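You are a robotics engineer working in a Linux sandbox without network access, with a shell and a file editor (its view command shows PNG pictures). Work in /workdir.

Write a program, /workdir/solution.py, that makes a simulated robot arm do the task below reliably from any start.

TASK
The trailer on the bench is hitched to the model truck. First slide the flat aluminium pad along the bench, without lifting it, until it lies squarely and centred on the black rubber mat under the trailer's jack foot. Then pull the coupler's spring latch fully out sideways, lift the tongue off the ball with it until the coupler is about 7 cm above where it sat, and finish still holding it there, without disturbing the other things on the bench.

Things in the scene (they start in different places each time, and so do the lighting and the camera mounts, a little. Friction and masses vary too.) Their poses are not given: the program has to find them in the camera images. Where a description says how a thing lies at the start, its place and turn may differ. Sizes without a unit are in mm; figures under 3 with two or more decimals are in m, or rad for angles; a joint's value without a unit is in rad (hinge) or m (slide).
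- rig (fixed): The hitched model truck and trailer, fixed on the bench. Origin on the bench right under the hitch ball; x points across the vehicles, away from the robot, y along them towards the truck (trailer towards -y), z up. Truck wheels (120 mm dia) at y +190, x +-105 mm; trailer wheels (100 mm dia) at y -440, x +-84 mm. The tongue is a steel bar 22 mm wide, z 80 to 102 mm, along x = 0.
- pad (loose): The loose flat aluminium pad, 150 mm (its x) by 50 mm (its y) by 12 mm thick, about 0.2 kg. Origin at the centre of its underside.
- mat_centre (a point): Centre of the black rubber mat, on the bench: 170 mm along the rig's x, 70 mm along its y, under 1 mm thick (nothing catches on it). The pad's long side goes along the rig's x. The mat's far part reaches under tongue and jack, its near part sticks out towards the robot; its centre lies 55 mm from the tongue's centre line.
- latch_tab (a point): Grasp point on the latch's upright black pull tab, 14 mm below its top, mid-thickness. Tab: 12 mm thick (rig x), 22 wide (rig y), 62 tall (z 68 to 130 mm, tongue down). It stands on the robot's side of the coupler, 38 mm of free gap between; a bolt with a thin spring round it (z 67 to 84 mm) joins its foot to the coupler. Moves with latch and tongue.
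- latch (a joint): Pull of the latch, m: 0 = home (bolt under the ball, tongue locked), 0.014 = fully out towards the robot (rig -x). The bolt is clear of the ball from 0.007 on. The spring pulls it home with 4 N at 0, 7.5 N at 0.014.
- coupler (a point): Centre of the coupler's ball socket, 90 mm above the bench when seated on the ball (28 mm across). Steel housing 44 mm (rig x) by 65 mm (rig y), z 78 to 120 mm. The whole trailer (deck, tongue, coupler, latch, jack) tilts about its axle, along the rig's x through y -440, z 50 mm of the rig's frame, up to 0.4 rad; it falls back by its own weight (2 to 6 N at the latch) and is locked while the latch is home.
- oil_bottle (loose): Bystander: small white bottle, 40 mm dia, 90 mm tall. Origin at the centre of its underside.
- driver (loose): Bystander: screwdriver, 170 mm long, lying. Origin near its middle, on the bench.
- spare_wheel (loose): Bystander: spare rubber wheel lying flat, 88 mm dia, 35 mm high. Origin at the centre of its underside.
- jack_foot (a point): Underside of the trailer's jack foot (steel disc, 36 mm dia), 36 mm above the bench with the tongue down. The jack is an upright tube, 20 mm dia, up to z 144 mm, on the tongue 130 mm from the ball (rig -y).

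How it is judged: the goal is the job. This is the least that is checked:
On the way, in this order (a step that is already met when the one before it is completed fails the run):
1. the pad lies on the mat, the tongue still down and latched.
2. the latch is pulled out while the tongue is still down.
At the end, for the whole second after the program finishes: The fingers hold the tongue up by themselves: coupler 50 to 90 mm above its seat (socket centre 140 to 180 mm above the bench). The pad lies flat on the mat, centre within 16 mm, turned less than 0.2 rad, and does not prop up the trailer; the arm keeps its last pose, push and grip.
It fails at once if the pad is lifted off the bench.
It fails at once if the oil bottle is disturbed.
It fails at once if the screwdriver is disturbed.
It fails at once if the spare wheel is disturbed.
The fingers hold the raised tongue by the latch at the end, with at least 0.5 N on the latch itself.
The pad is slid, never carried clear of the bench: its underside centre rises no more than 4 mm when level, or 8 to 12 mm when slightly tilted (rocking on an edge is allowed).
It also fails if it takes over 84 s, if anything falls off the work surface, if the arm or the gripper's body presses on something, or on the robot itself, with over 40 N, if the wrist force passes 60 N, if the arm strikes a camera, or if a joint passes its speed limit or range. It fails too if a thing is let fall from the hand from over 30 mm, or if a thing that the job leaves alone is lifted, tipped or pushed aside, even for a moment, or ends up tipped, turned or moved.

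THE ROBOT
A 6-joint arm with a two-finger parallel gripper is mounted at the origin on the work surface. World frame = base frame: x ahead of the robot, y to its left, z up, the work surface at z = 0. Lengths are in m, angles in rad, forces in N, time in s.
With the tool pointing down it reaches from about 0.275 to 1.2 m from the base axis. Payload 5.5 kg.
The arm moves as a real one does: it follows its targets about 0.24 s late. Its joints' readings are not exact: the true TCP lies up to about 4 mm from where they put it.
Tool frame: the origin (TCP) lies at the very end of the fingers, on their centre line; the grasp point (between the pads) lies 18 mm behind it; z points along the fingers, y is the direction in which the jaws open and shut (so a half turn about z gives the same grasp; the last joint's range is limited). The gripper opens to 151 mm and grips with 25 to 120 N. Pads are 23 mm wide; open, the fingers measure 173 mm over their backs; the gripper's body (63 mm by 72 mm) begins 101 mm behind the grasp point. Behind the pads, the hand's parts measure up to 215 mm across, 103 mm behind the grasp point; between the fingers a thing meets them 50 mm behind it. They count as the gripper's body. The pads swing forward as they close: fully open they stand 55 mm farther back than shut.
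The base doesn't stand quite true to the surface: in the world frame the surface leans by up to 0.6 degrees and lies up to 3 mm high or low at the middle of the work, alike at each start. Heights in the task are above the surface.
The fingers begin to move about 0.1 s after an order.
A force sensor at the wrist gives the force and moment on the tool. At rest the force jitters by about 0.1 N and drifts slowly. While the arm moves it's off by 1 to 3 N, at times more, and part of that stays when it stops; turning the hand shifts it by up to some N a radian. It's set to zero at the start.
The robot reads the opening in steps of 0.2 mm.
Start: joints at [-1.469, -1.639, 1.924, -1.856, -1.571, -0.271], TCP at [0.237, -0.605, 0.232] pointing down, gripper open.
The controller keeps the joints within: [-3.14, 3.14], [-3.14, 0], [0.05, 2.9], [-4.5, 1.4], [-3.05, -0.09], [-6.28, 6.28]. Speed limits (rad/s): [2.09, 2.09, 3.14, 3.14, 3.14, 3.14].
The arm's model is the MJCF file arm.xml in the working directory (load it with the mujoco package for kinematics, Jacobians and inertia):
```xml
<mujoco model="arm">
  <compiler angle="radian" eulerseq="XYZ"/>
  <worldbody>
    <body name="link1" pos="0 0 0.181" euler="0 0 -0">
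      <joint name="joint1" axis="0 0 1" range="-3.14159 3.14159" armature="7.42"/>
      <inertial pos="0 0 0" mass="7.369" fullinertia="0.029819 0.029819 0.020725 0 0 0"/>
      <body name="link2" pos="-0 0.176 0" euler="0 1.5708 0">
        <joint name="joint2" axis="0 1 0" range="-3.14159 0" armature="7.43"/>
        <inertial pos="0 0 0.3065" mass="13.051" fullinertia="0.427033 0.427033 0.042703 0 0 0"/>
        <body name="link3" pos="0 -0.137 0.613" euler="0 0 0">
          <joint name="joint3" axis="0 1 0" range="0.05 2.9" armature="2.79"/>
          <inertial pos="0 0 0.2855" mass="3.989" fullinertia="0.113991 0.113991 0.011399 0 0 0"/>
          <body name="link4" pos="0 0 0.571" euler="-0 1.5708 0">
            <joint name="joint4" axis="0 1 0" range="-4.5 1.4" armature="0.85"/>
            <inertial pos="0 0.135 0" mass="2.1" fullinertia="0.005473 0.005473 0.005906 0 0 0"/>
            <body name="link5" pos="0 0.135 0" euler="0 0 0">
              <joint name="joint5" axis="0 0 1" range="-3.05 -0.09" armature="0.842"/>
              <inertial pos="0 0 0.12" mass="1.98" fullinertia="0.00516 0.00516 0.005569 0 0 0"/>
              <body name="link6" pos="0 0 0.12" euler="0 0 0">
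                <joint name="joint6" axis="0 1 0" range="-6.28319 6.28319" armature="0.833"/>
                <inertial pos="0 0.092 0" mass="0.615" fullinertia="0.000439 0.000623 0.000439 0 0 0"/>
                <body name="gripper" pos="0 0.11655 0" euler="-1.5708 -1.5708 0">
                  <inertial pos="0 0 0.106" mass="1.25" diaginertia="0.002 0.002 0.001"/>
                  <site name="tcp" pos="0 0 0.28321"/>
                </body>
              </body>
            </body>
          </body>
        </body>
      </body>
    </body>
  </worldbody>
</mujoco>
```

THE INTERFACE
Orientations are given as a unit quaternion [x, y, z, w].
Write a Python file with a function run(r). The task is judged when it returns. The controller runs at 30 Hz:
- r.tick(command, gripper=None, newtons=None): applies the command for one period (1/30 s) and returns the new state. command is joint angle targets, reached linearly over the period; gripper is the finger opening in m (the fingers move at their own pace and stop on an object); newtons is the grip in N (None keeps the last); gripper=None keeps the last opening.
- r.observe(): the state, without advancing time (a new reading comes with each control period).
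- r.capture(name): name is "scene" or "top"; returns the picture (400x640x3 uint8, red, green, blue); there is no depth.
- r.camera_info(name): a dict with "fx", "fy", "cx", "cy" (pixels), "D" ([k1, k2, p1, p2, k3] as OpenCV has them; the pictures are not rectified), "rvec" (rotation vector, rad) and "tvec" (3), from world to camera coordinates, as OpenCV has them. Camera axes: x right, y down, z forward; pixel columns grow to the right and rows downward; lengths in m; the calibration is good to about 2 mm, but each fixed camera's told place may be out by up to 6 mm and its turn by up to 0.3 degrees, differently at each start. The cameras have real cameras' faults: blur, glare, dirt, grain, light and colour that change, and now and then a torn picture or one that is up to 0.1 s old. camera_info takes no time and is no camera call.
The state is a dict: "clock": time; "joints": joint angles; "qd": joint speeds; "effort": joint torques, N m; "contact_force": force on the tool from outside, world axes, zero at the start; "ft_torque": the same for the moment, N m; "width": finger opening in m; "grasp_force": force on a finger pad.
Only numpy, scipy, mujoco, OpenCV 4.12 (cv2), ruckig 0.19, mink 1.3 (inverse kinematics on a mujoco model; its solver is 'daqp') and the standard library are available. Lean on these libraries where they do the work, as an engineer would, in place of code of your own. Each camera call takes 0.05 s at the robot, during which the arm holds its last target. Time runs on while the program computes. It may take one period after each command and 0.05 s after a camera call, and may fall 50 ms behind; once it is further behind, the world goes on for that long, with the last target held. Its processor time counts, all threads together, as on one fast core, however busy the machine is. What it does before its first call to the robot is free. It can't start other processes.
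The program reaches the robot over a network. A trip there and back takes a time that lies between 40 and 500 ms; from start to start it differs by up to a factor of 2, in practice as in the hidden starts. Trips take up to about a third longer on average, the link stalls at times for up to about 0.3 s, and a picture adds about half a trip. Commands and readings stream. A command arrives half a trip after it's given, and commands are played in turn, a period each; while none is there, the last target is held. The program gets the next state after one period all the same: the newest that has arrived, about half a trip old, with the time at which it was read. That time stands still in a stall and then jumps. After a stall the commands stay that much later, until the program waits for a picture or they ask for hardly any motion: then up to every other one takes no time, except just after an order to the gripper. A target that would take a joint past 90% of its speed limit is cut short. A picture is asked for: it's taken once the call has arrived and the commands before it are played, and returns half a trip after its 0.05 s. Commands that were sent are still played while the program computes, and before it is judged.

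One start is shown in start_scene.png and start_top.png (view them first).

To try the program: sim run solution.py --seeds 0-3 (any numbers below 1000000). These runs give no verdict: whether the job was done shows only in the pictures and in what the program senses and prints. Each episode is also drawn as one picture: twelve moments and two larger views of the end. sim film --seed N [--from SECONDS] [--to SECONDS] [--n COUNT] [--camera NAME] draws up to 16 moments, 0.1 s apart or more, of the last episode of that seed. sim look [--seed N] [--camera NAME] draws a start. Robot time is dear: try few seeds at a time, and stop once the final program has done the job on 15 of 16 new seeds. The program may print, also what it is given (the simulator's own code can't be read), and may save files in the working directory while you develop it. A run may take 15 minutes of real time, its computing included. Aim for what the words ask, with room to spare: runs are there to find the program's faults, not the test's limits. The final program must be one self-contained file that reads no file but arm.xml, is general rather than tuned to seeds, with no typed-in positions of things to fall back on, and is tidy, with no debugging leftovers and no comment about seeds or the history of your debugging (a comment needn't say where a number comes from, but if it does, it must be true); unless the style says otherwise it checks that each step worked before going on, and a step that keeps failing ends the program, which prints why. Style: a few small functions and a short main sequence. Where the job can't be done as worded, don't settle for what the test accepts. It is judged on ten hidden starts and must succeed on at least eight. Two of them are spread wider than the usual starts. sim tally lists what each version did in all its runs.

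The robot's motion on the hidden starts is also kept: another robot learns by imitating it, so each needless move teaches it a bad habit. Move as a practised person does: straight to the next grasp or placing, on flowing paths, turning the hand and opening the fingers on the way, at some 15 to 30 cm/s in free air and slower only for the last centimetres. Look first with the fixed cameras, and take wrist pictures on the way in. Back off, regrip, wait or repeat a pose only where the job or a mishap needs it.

View /workdir/start_scene.png

View /workdir/start_top.png

```bash
cd /workdir; ls -la; sim --help; nproc; python -V
```

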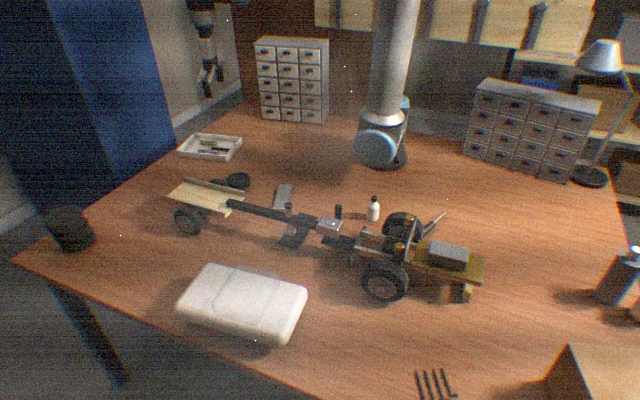

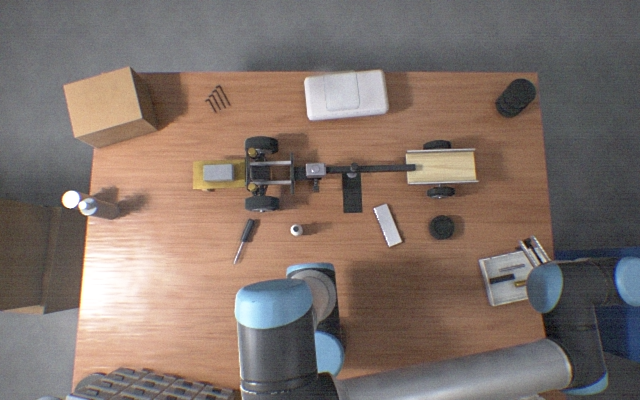

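```text
total 920
drwxr-xr-x  3 agent agent   4096 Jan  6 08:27 .
drwxr-xr-x 23 root  root    4096 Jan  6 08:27 ..
-rw-r--r--  1 agent agent   1917 Jan  1  1970 arm.xml
drwxr-xr-x  2 agent agent   4096 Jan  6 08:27 pics
-rw-r--r--  1 agent agent 513444 Jan  1  1970 start_scene.png
-rw-r--r--  1 agent agent 408292 Jan  1  1970 start_top.png
usage: sim [-h] {run,look,film,tally} ...

positional arguments:
  {run,look,film,tally}

options:
  -h, --help            show this help message and exit
4
Python 3.13.15
```

```bash
cd /workdir; sim run --help; sim look --help; sim film --help; ls pics; cat > grab.py <<'E'
import numpy as np, cv2, pickle, time, os
def run(r):
    s=r.observe(); print(s)
    d={'s':s}
    for n in ('top','scene'):
        d[n+'_info']=r.camera_info(n); print(d[n+'_info'])
        d[n]=[]
        for i in range(4):
            d[n].append(r.capture(n)); print(r.observe()['clock'])
    os.makedirs('data',exist_ok=True)
    k=len(os.listdir('data'))
    pickle.dump(d,open(f'data/{time.time():.3f}.pkl','wb'))
E
sim run grab.py --seeds 0-1; ls data pics
```

```text
usage: sim run [-h] [--seeds SEEDS] [--film] program

positional arguments:
  program

options:
  -h, --help     show this help message and exit
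  --seeds SEEDS
  --film
usage: sim look [-h] [--seed SEED] [--camera CAMERA]

options:
  -h, --help       show this help message and exit
  --seed SEED
  --camera CAMERA
usage: sim film [-h] [--seed SEED] [--from START] [--to STOP] [--n N]
                [--camera CAMERA]

options:
  -h, --help       show this help message and exit
  --seed SEED
  --from START
  --to STOP
  --n N
  --camera CAMERA
seed 0: ran (3.64 s)
  peaks (forces smoothed over 0.04 s; joint_speed as a share of its limit): {'wrist_N': 0.03, 'joint_speed': 0.0}
  printed:
    {'clock': 0.0, 'joints': array([-1.46900466, -1.63870237,  1.92420904, -1.85629838, -1.57079912,
           -0.27101225]), 'qd': array([ 1.54314953e-03, -1.19089741e-03, -3.72943834e-03, -1.20553028e-03,
           -3.01955488e-03,  8.44077535e-05]), 'effort': array([ 1.75235021e-01, -4.04562927e+01, -4.72117331e+01, -4.55868270e+00,
            1.91428162e-02,  1.29726151e-02]), 'contact_force': array([0., 0., 0.]), 'ft_torque': array([-4.62620944e-05, -6.50922448e-04,  3.93749758e-04]), 'grasp_force': 0.0, 'width': 0.150715}
    {'fx': 392.41, 'fy': 391.91, 'cx': 322.59, 'cy': 199.52, 'D': array([-5.412e-02,  6.110e-02, -9.800e-04, -9.000e-05, -2.060e-02]), 'rvec': array([ 2.12893766, -2.14467157,  0.17352658]), 'tvec': array([-0.03801807,  0.51145795,  1.32574557])}
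    0.2167
    0.5417
    0.8333
    1.1167
    {'fx': 391.65, 'fy': 391.16, 'cx': 327.07, 'cy': 201.83, 'D': array([-0.05285,  0.06207,  0.00023,  0.00036, -0.02104]), 'rvec': array([ 1.34757355,  2.06474713, -0.97971207]), 'tvec': array([ 0.21588823, -0.20486538,  1.62656892])}
    1.4083
    1.7
    1.9917
    2.2667
seed 1: ran (3.73 s)
  peaks (forces smoothed over 0.04 s; joint_speed as a share of its limit): {'wrist_N': 0.03, 'joint_speed': 0.0}
  printed:
    {'clock': 0.0, 'joints': array([-1.46899893, -1.63869711,  1.92420104, -1.85630409, -1.5707975 ,
           -0.27099708]), 'qd': array([-8.34254743e-04,  4.85006799e-04, -3.22237899e-03,  8.22189092e-05,
            3.59601913e-03,  3.08414599e-03]), 'effort': array([ 1.82134932e-01, -4.04980164e+01, -4.71959851e+01, -4.55395744e+00,
            5.43032237e-02,  2.98755083e-02]), 'contact_force': array([0., 0., 0.]), 'ft_torque': array([0.00754456, 0.00502942, 0.00284287]), 'grasp_force': 0.0, 'width': 0.150715}
    {'fx': 392.41, 'fy': 391.91, 'cx': 322.59, 'cy': 199.52, 'D': array([-5.412e-02,  6.110e-02, -9.800e-04, -9.000e-05, -2.060e-02]), 'rvec': array([ 2.1086712 , -2.15234346,  0.17555712]), 'tvec': array([-0.01560477,  0.50774336,  1.34589375])}
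    0.2167
    0.525
    0.825
    1.125
    {'fx': 391.65, 'fy': 391.16, 'cx': 327.07, 'cy': 201.83, 'D': array([-0.05285,  0.06207,  0.00023,  0.00036, -0.02104]), 'rvec': array([ 1.36712648,  2.02861137, -0.9801754 ]), 'tvec': array([ 0.19634134, -0.21285776,  1.60585282])}
    1.425
    1.7333
    2.0333
    2.35
2 run
data:
1799224093.829.pkl
1799224094.076.pkl

pics:
```

```bash
cd /workdir; sim look --seed 2; sim look --seed 3 --camera top; ls pics; sed -i '/print/d;s/s=r.observe().*/s=r.observe()/' grab.py; cat > grab.py <<'E'
import numpy as np, pickle, time
def run(r):
    d={}
    for n in ('top','scene'):
        d[n+'_info']=r.camera_info(n)
        d[n]=[r.capture(n) for i in range(3)]
    pickle.dump(d,open(f'data/{time.time():.3f}.pkl','wb'))
E
for s in 2 3 4 5 6 7 8 9 10 11; do sim run grab.py --seeds $s | head -1; done; ls data
```

```text
picture: /workdir/pics/look_1.png
picture: /workdir/pics/look_2.png
look_1.png
look_2.png
seed 2: ran (3.25 s)
seed 3: ran (2.99 s)
seed 4: ran (2.82 s)
seed 5: ran (2.91 s)
seed 6: ran (2.98 s)
seed 7: ran (2.9 s)
seed 8: ran (2.91 s)
seed 9: ran (2.7 s)
seed 10: ran (2.83 s)
seed 11: ran (3.09 s)
1799224093.829.pkl
1799224094.076.pkl
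1799224109.869.pkl
1799224113.813.pkl
1799224118.885.pkl
1799224123.620.pkl
1799224128.239.pkl
1799224132.871.pkl
1799224137.638.pkl
1799224142.457.pkl
1799224147.413.pkl
1799224152.027.pkl
```

```bash
cd /workdir; cat > dev.py <<'E'
import numpy as np, cv2, pickle, glob
def load(): return [pickle.load(open(f,'rb')) for f in sorted(glob.glob('data/*.pkl'))]
def proj(info,P):
    K=np.array([[info['fx'],0,info['cx']],[0,info['fy'],info['cy']],[0,0,1]])
    return cv2.projectPoints(np.asarray(P,float).reshape(-1,3),info['rvec'],info['tvec'],K,info['D'])[0].reshape(-1,2)
def ortho(img,info,z,x=(0.2,0.85),y=(-0.6,0.6),res=0.002):
    X,Y=np.meshgrid(np.arange(x[1],x[0],-res),np.arange(y[1],y[0],-res),indexing='ij')
    uv=proj(info,np.stack([X,Y,0*X+z],-1)).reshape(*X.shape,2).astype(np.float32)
    return cv2.remap(img,uv[...,0],uv[...,1],cv2.INTER_CUBIC)
def save(n,im): cv2.imwrite(n,im[...,::-1])
E
python -c "
from dev import *
D=load()
ims=[ortho(np.median(d['top'],0).astype('u1'),d['top_info'],0) for d in D]
save('a.png',np.vstack([np.hstack(ims[i:i+3]) for i in range(0,12,3)]))
ims=[np.median(d['scene'],0).astype('u1')[120:360,120:560] for d in D]
save('b.png',np.vstack([np.hstack(ims[i:i+3]) for i in range(0,12,3)]))
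for d in D[:4]:
  for n in ('top','scene'):
    i=d[n+'_info'];print(n,-cv2.Rodrigues(i['rvec'])[0].T@i['tvec'])
"
```

View /workdir/a.png

View /workdir/b.png

```text
top [ 0.29039237 -0.04112942  1.39090495]
scene [1.37128189 0.34713342 0.85638098]
top [ 0.27301492 -0.03059954  1.41209183]
scene [1.37384155 0.32579724 0.81794694]
top [ 0.28447653 -0.01365492  1.4173658 ]
scene [1.39050327 0.35331919 0.84204544]
top [ 0.29751144 -0.0304549   1.41816287]
scene [1.38973478 0.33787591 0.84329384]
```

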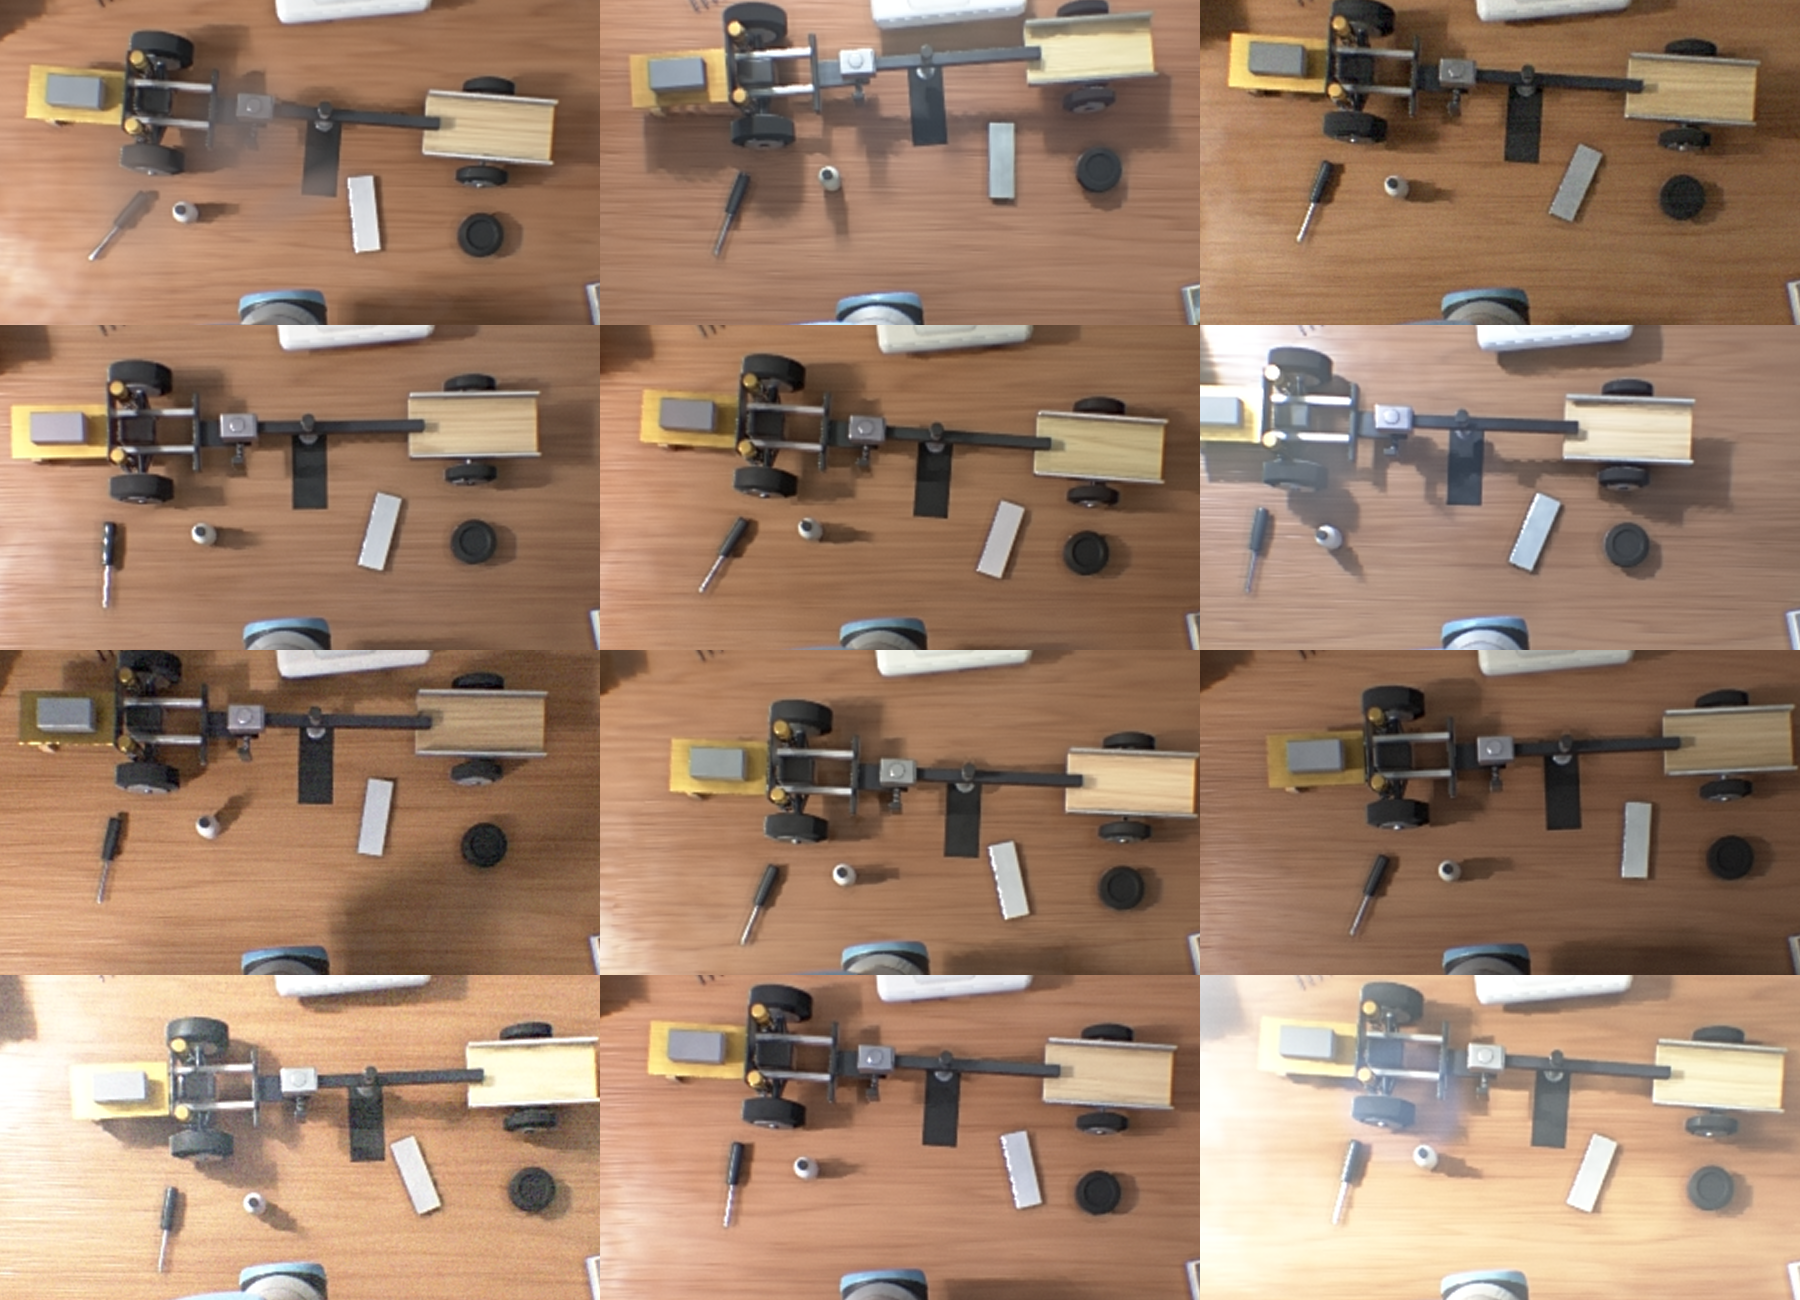

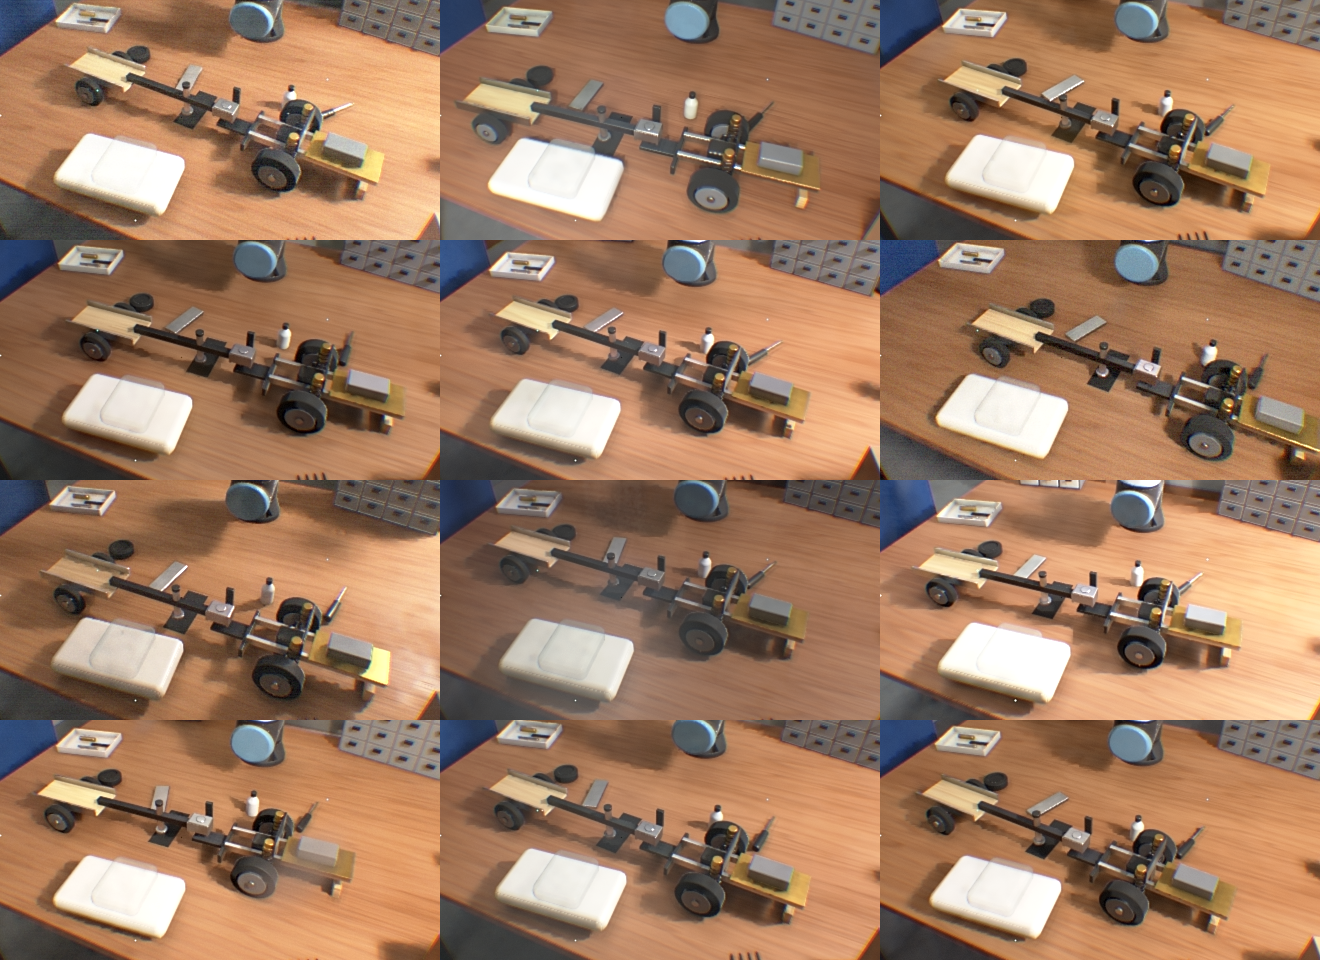

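```bash
cd /workdir; python -c "
from dev import *
D=load()
o=[]
for k in (3,8):
  d=D[k]
  t=np.mean(d['top'],0).astype('u1')[110:270,240:500]; s=np.mean(d['scene'],0).astype('u1')[150:310,160:420]
  o.append(np.hstack([cv2.resize(x,None,fx=3.6,fy=3.6,interpolation=cv2.INTER_CUBIC) for x in (t,s)]))
save('a.png',np.vstack(o))
"
```

View /workdir/a.png

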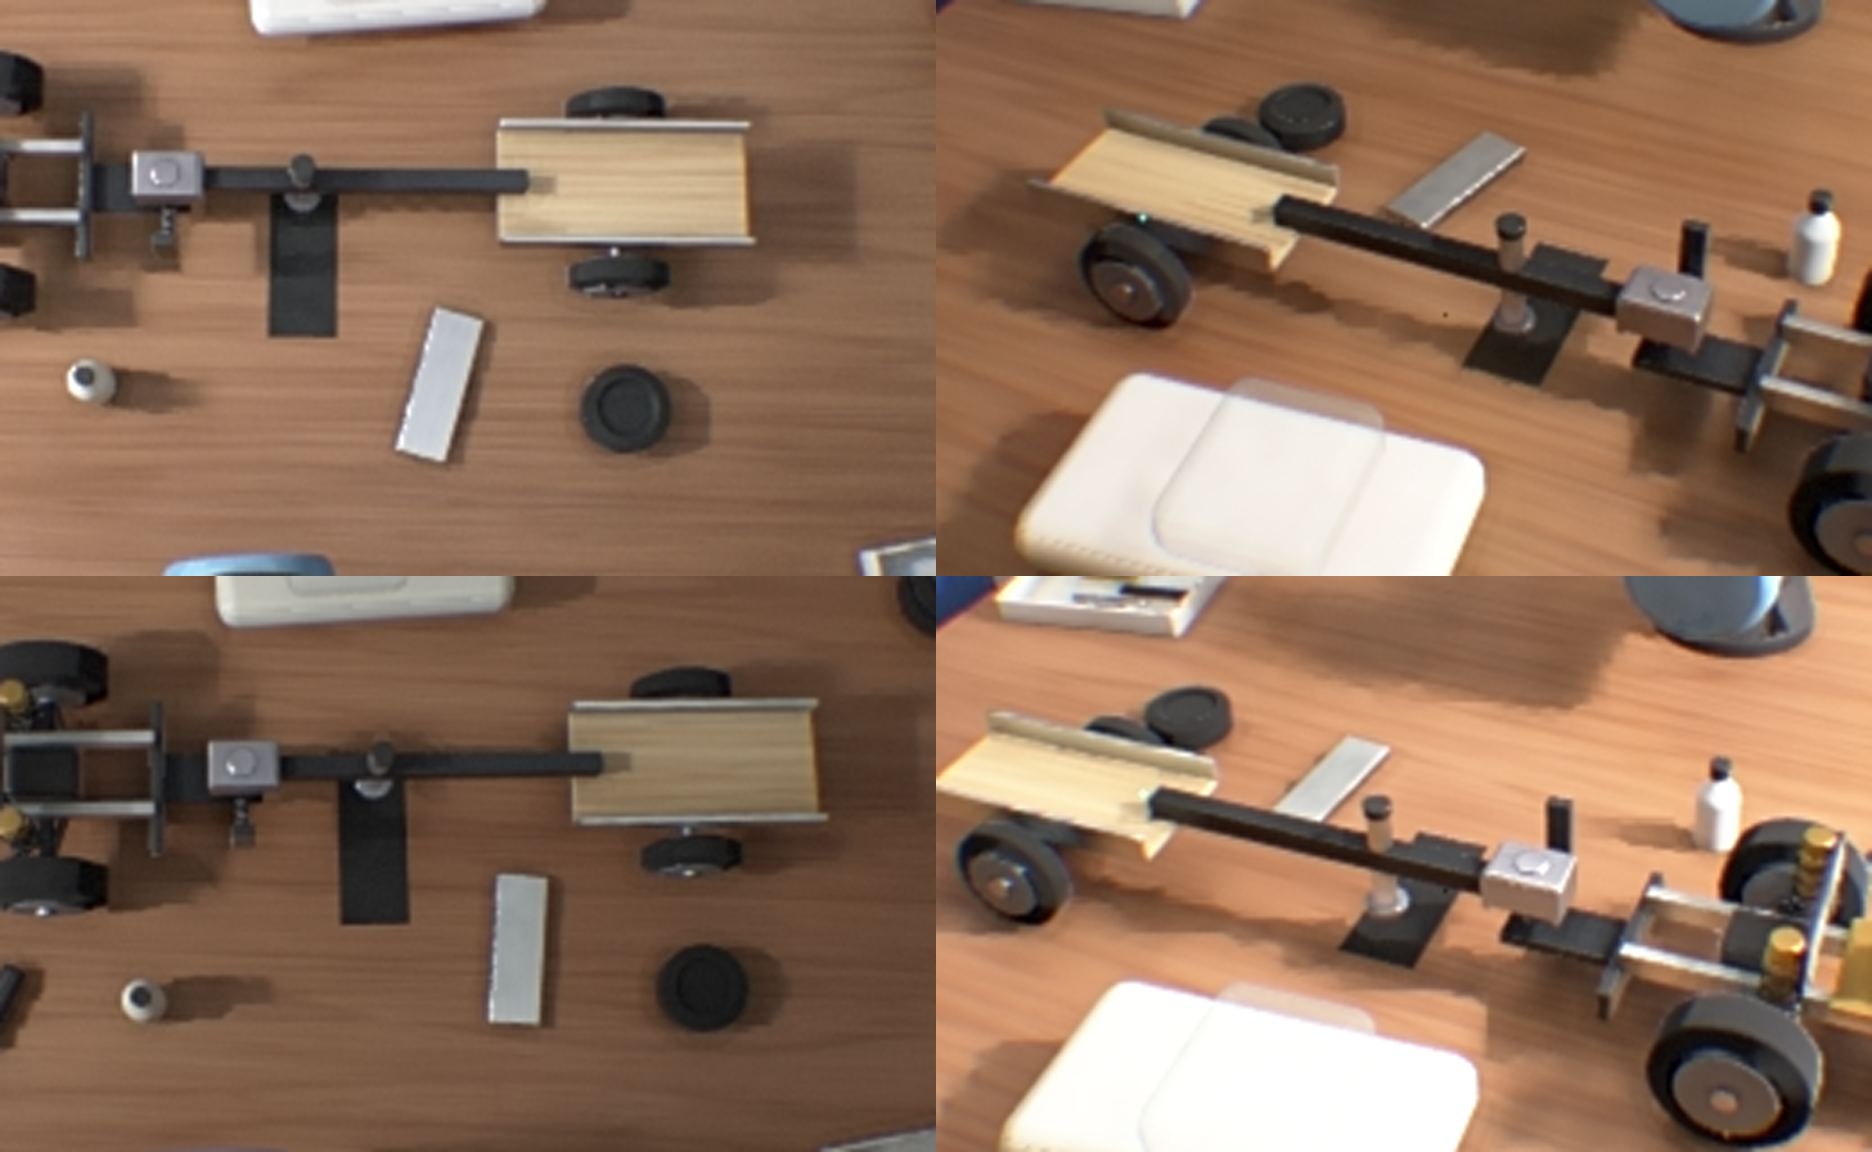

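```bash
cd /workdir; cat > vis.py <<'E'
import itertools
import cv2
import numpy as np
from scipy.ndimage import map_coordinates
from scipy.optimize import minimize

# Boxes as (centre, size); rig parts in the rig's frame, the pad in its own.
MAT = ((-0.055, -0.130, 0.0), (0.170, 0.070, 0.0))
TONGUE = ((0.0, -0.180, 0.091), (0.022, 0.280, 0.022))
COUPLER = ((0.0, 0.0, 0.099), (0.044, 0.065, 0.042))
TAB = ((-0.066, 0.0, 0.099), (0.012, 0.022, 0.062))
PAD = ((0.0, 0.0, 0.006), (0.150, 0.050, 0.012))
# Colour mixes (red, green, blue) in which a part stands out brighter than what is round it.
DARK, METAL = (-1.0, 0.0, 0.0), (-0.4, 0.0, 1.0)
RIG_PARTS = [(MAT, DARK), (TONGUE, DARK), (TAB, DARK), (COUPLER, METAL)]
PAD_PARTS = [(PAD, METAL)]


def place(pose, points):
    """World coordinates of points given in the frame of a bench pose (x, y, yaw)."""
    c, s = np.cos(pose[2]), np.sin(pose[2])
    return np.asarray(points) @ np.array([[c, s, 0], [-s, c, 0], [0, 0, 1]]) + [pose[0], pose[1], 0]


def corners(box):
    return np.array(box[0]) + np.array(list(itertools.product((-0.5, 0.5), repeat=3))) * box[1]


class View:
    def __init__(self, r, name, frames=1):
        self.info = r.camera_info(name)
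        self.image = np.median([r.capture(name) for _ in range(frames)], axis=0).astype(np.float32)

    def project(self, points):
        c = self.info
        matrix = np.array([[c["fx"], 0, c["cx"]], [0, c["fy"], c["cy"]], [0, 0, 1]])
        pixels = cv2.projectPoints(points.reshape(-1, 3), c["rvec"], c["tvec"], matrix, c["D"])[0]
        return pixels.reshape(points.shape[:-1] + (2,))

    def channel(self, mix):
        return cv2.GaussianBlur(self.image @ np.float32(mix), (0, 0), 0.7)


def search(view, boxes, mix, yaws, area):
    step, half = 0.004, 0.18
    ...
E
cat > t.py <<'E'
from dev import *
import mujoco
m=mujoco.MjModel.from_xml_path('arm.xml');d=mujoco.MjData(m)
d.qpos[:]=[-1.469, -1.639, 1.924, -1.856, -1.571, -0.271];mujoco.mj_forward(m,d);print(d.site_xpos,d.site_xmat.reshape(3,3).round(3))
import mink,inspect,ruckig
print(inspect.signature(mink.solve_ik),inspect.signature(mink.FrameTask.__init__))
D=load()
for d in D:
  print([np.round([np.abs(d[n][i].astype(float)-d[n][0]).mean() for i in (1,2)],1) for n in ('top','scene')])
E
python t.py
```

```text
[[ 0.23665926 -0.6053551   0.23229561]] [[ 0.364 -0.931 -0.   ]
 [-0.931 -0.364 -0.   ]
 [ 0.     0.    -1.   ]]
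(configuration: mink.configuration.Configuration, tasks: Sequence[mink.tasks.task.BaseTask], dt: float, solver: str, damping: float = 1e-12, safety_break: bool = False, limits: Optional[Sequence[mink.limits.limit.Limit]] = None, constraints: Optional[Sequence[mink.tasks.task.Task]] = None, **kwargs) -> numpy.ndarray (self, frame_name: 'str | int', frame_type: 'str', position_cost: 'npt.ArrayLike', orientation_cost: 'npt.ArrayLike', gain: 'float' = 1.0, lm_damping: 'float' = 0.0)
[array([3.2, 3.2]), array([16.3, 15.6])]
[array([1.8, 1.2]), array([3.6, 2.1])]
[array([5.4, 5.7]), array([12.4, 34.4])]
[array([1.8, 1.8]), array([26.6, 22.8])]
[array([2.3, 1.8]), array([ 2.7, 27.2])]
[array([1., 1.]), array([6.8, 6.9])]
[array([5.7, 6.2]), array([19.4, 19.8])]
[array([1.1, 1.3]), array([1.3, 1.5])]
[array([3.8, 6.2]), array([5.1, 5.8])]
[array([8.1, 8.1]), array([12.1,  4. ])]
[array([1.8, 2.4]), array([1.5, 1.5])]
[array([28.9, 10.6]), array([36.2, 11.2])]
```

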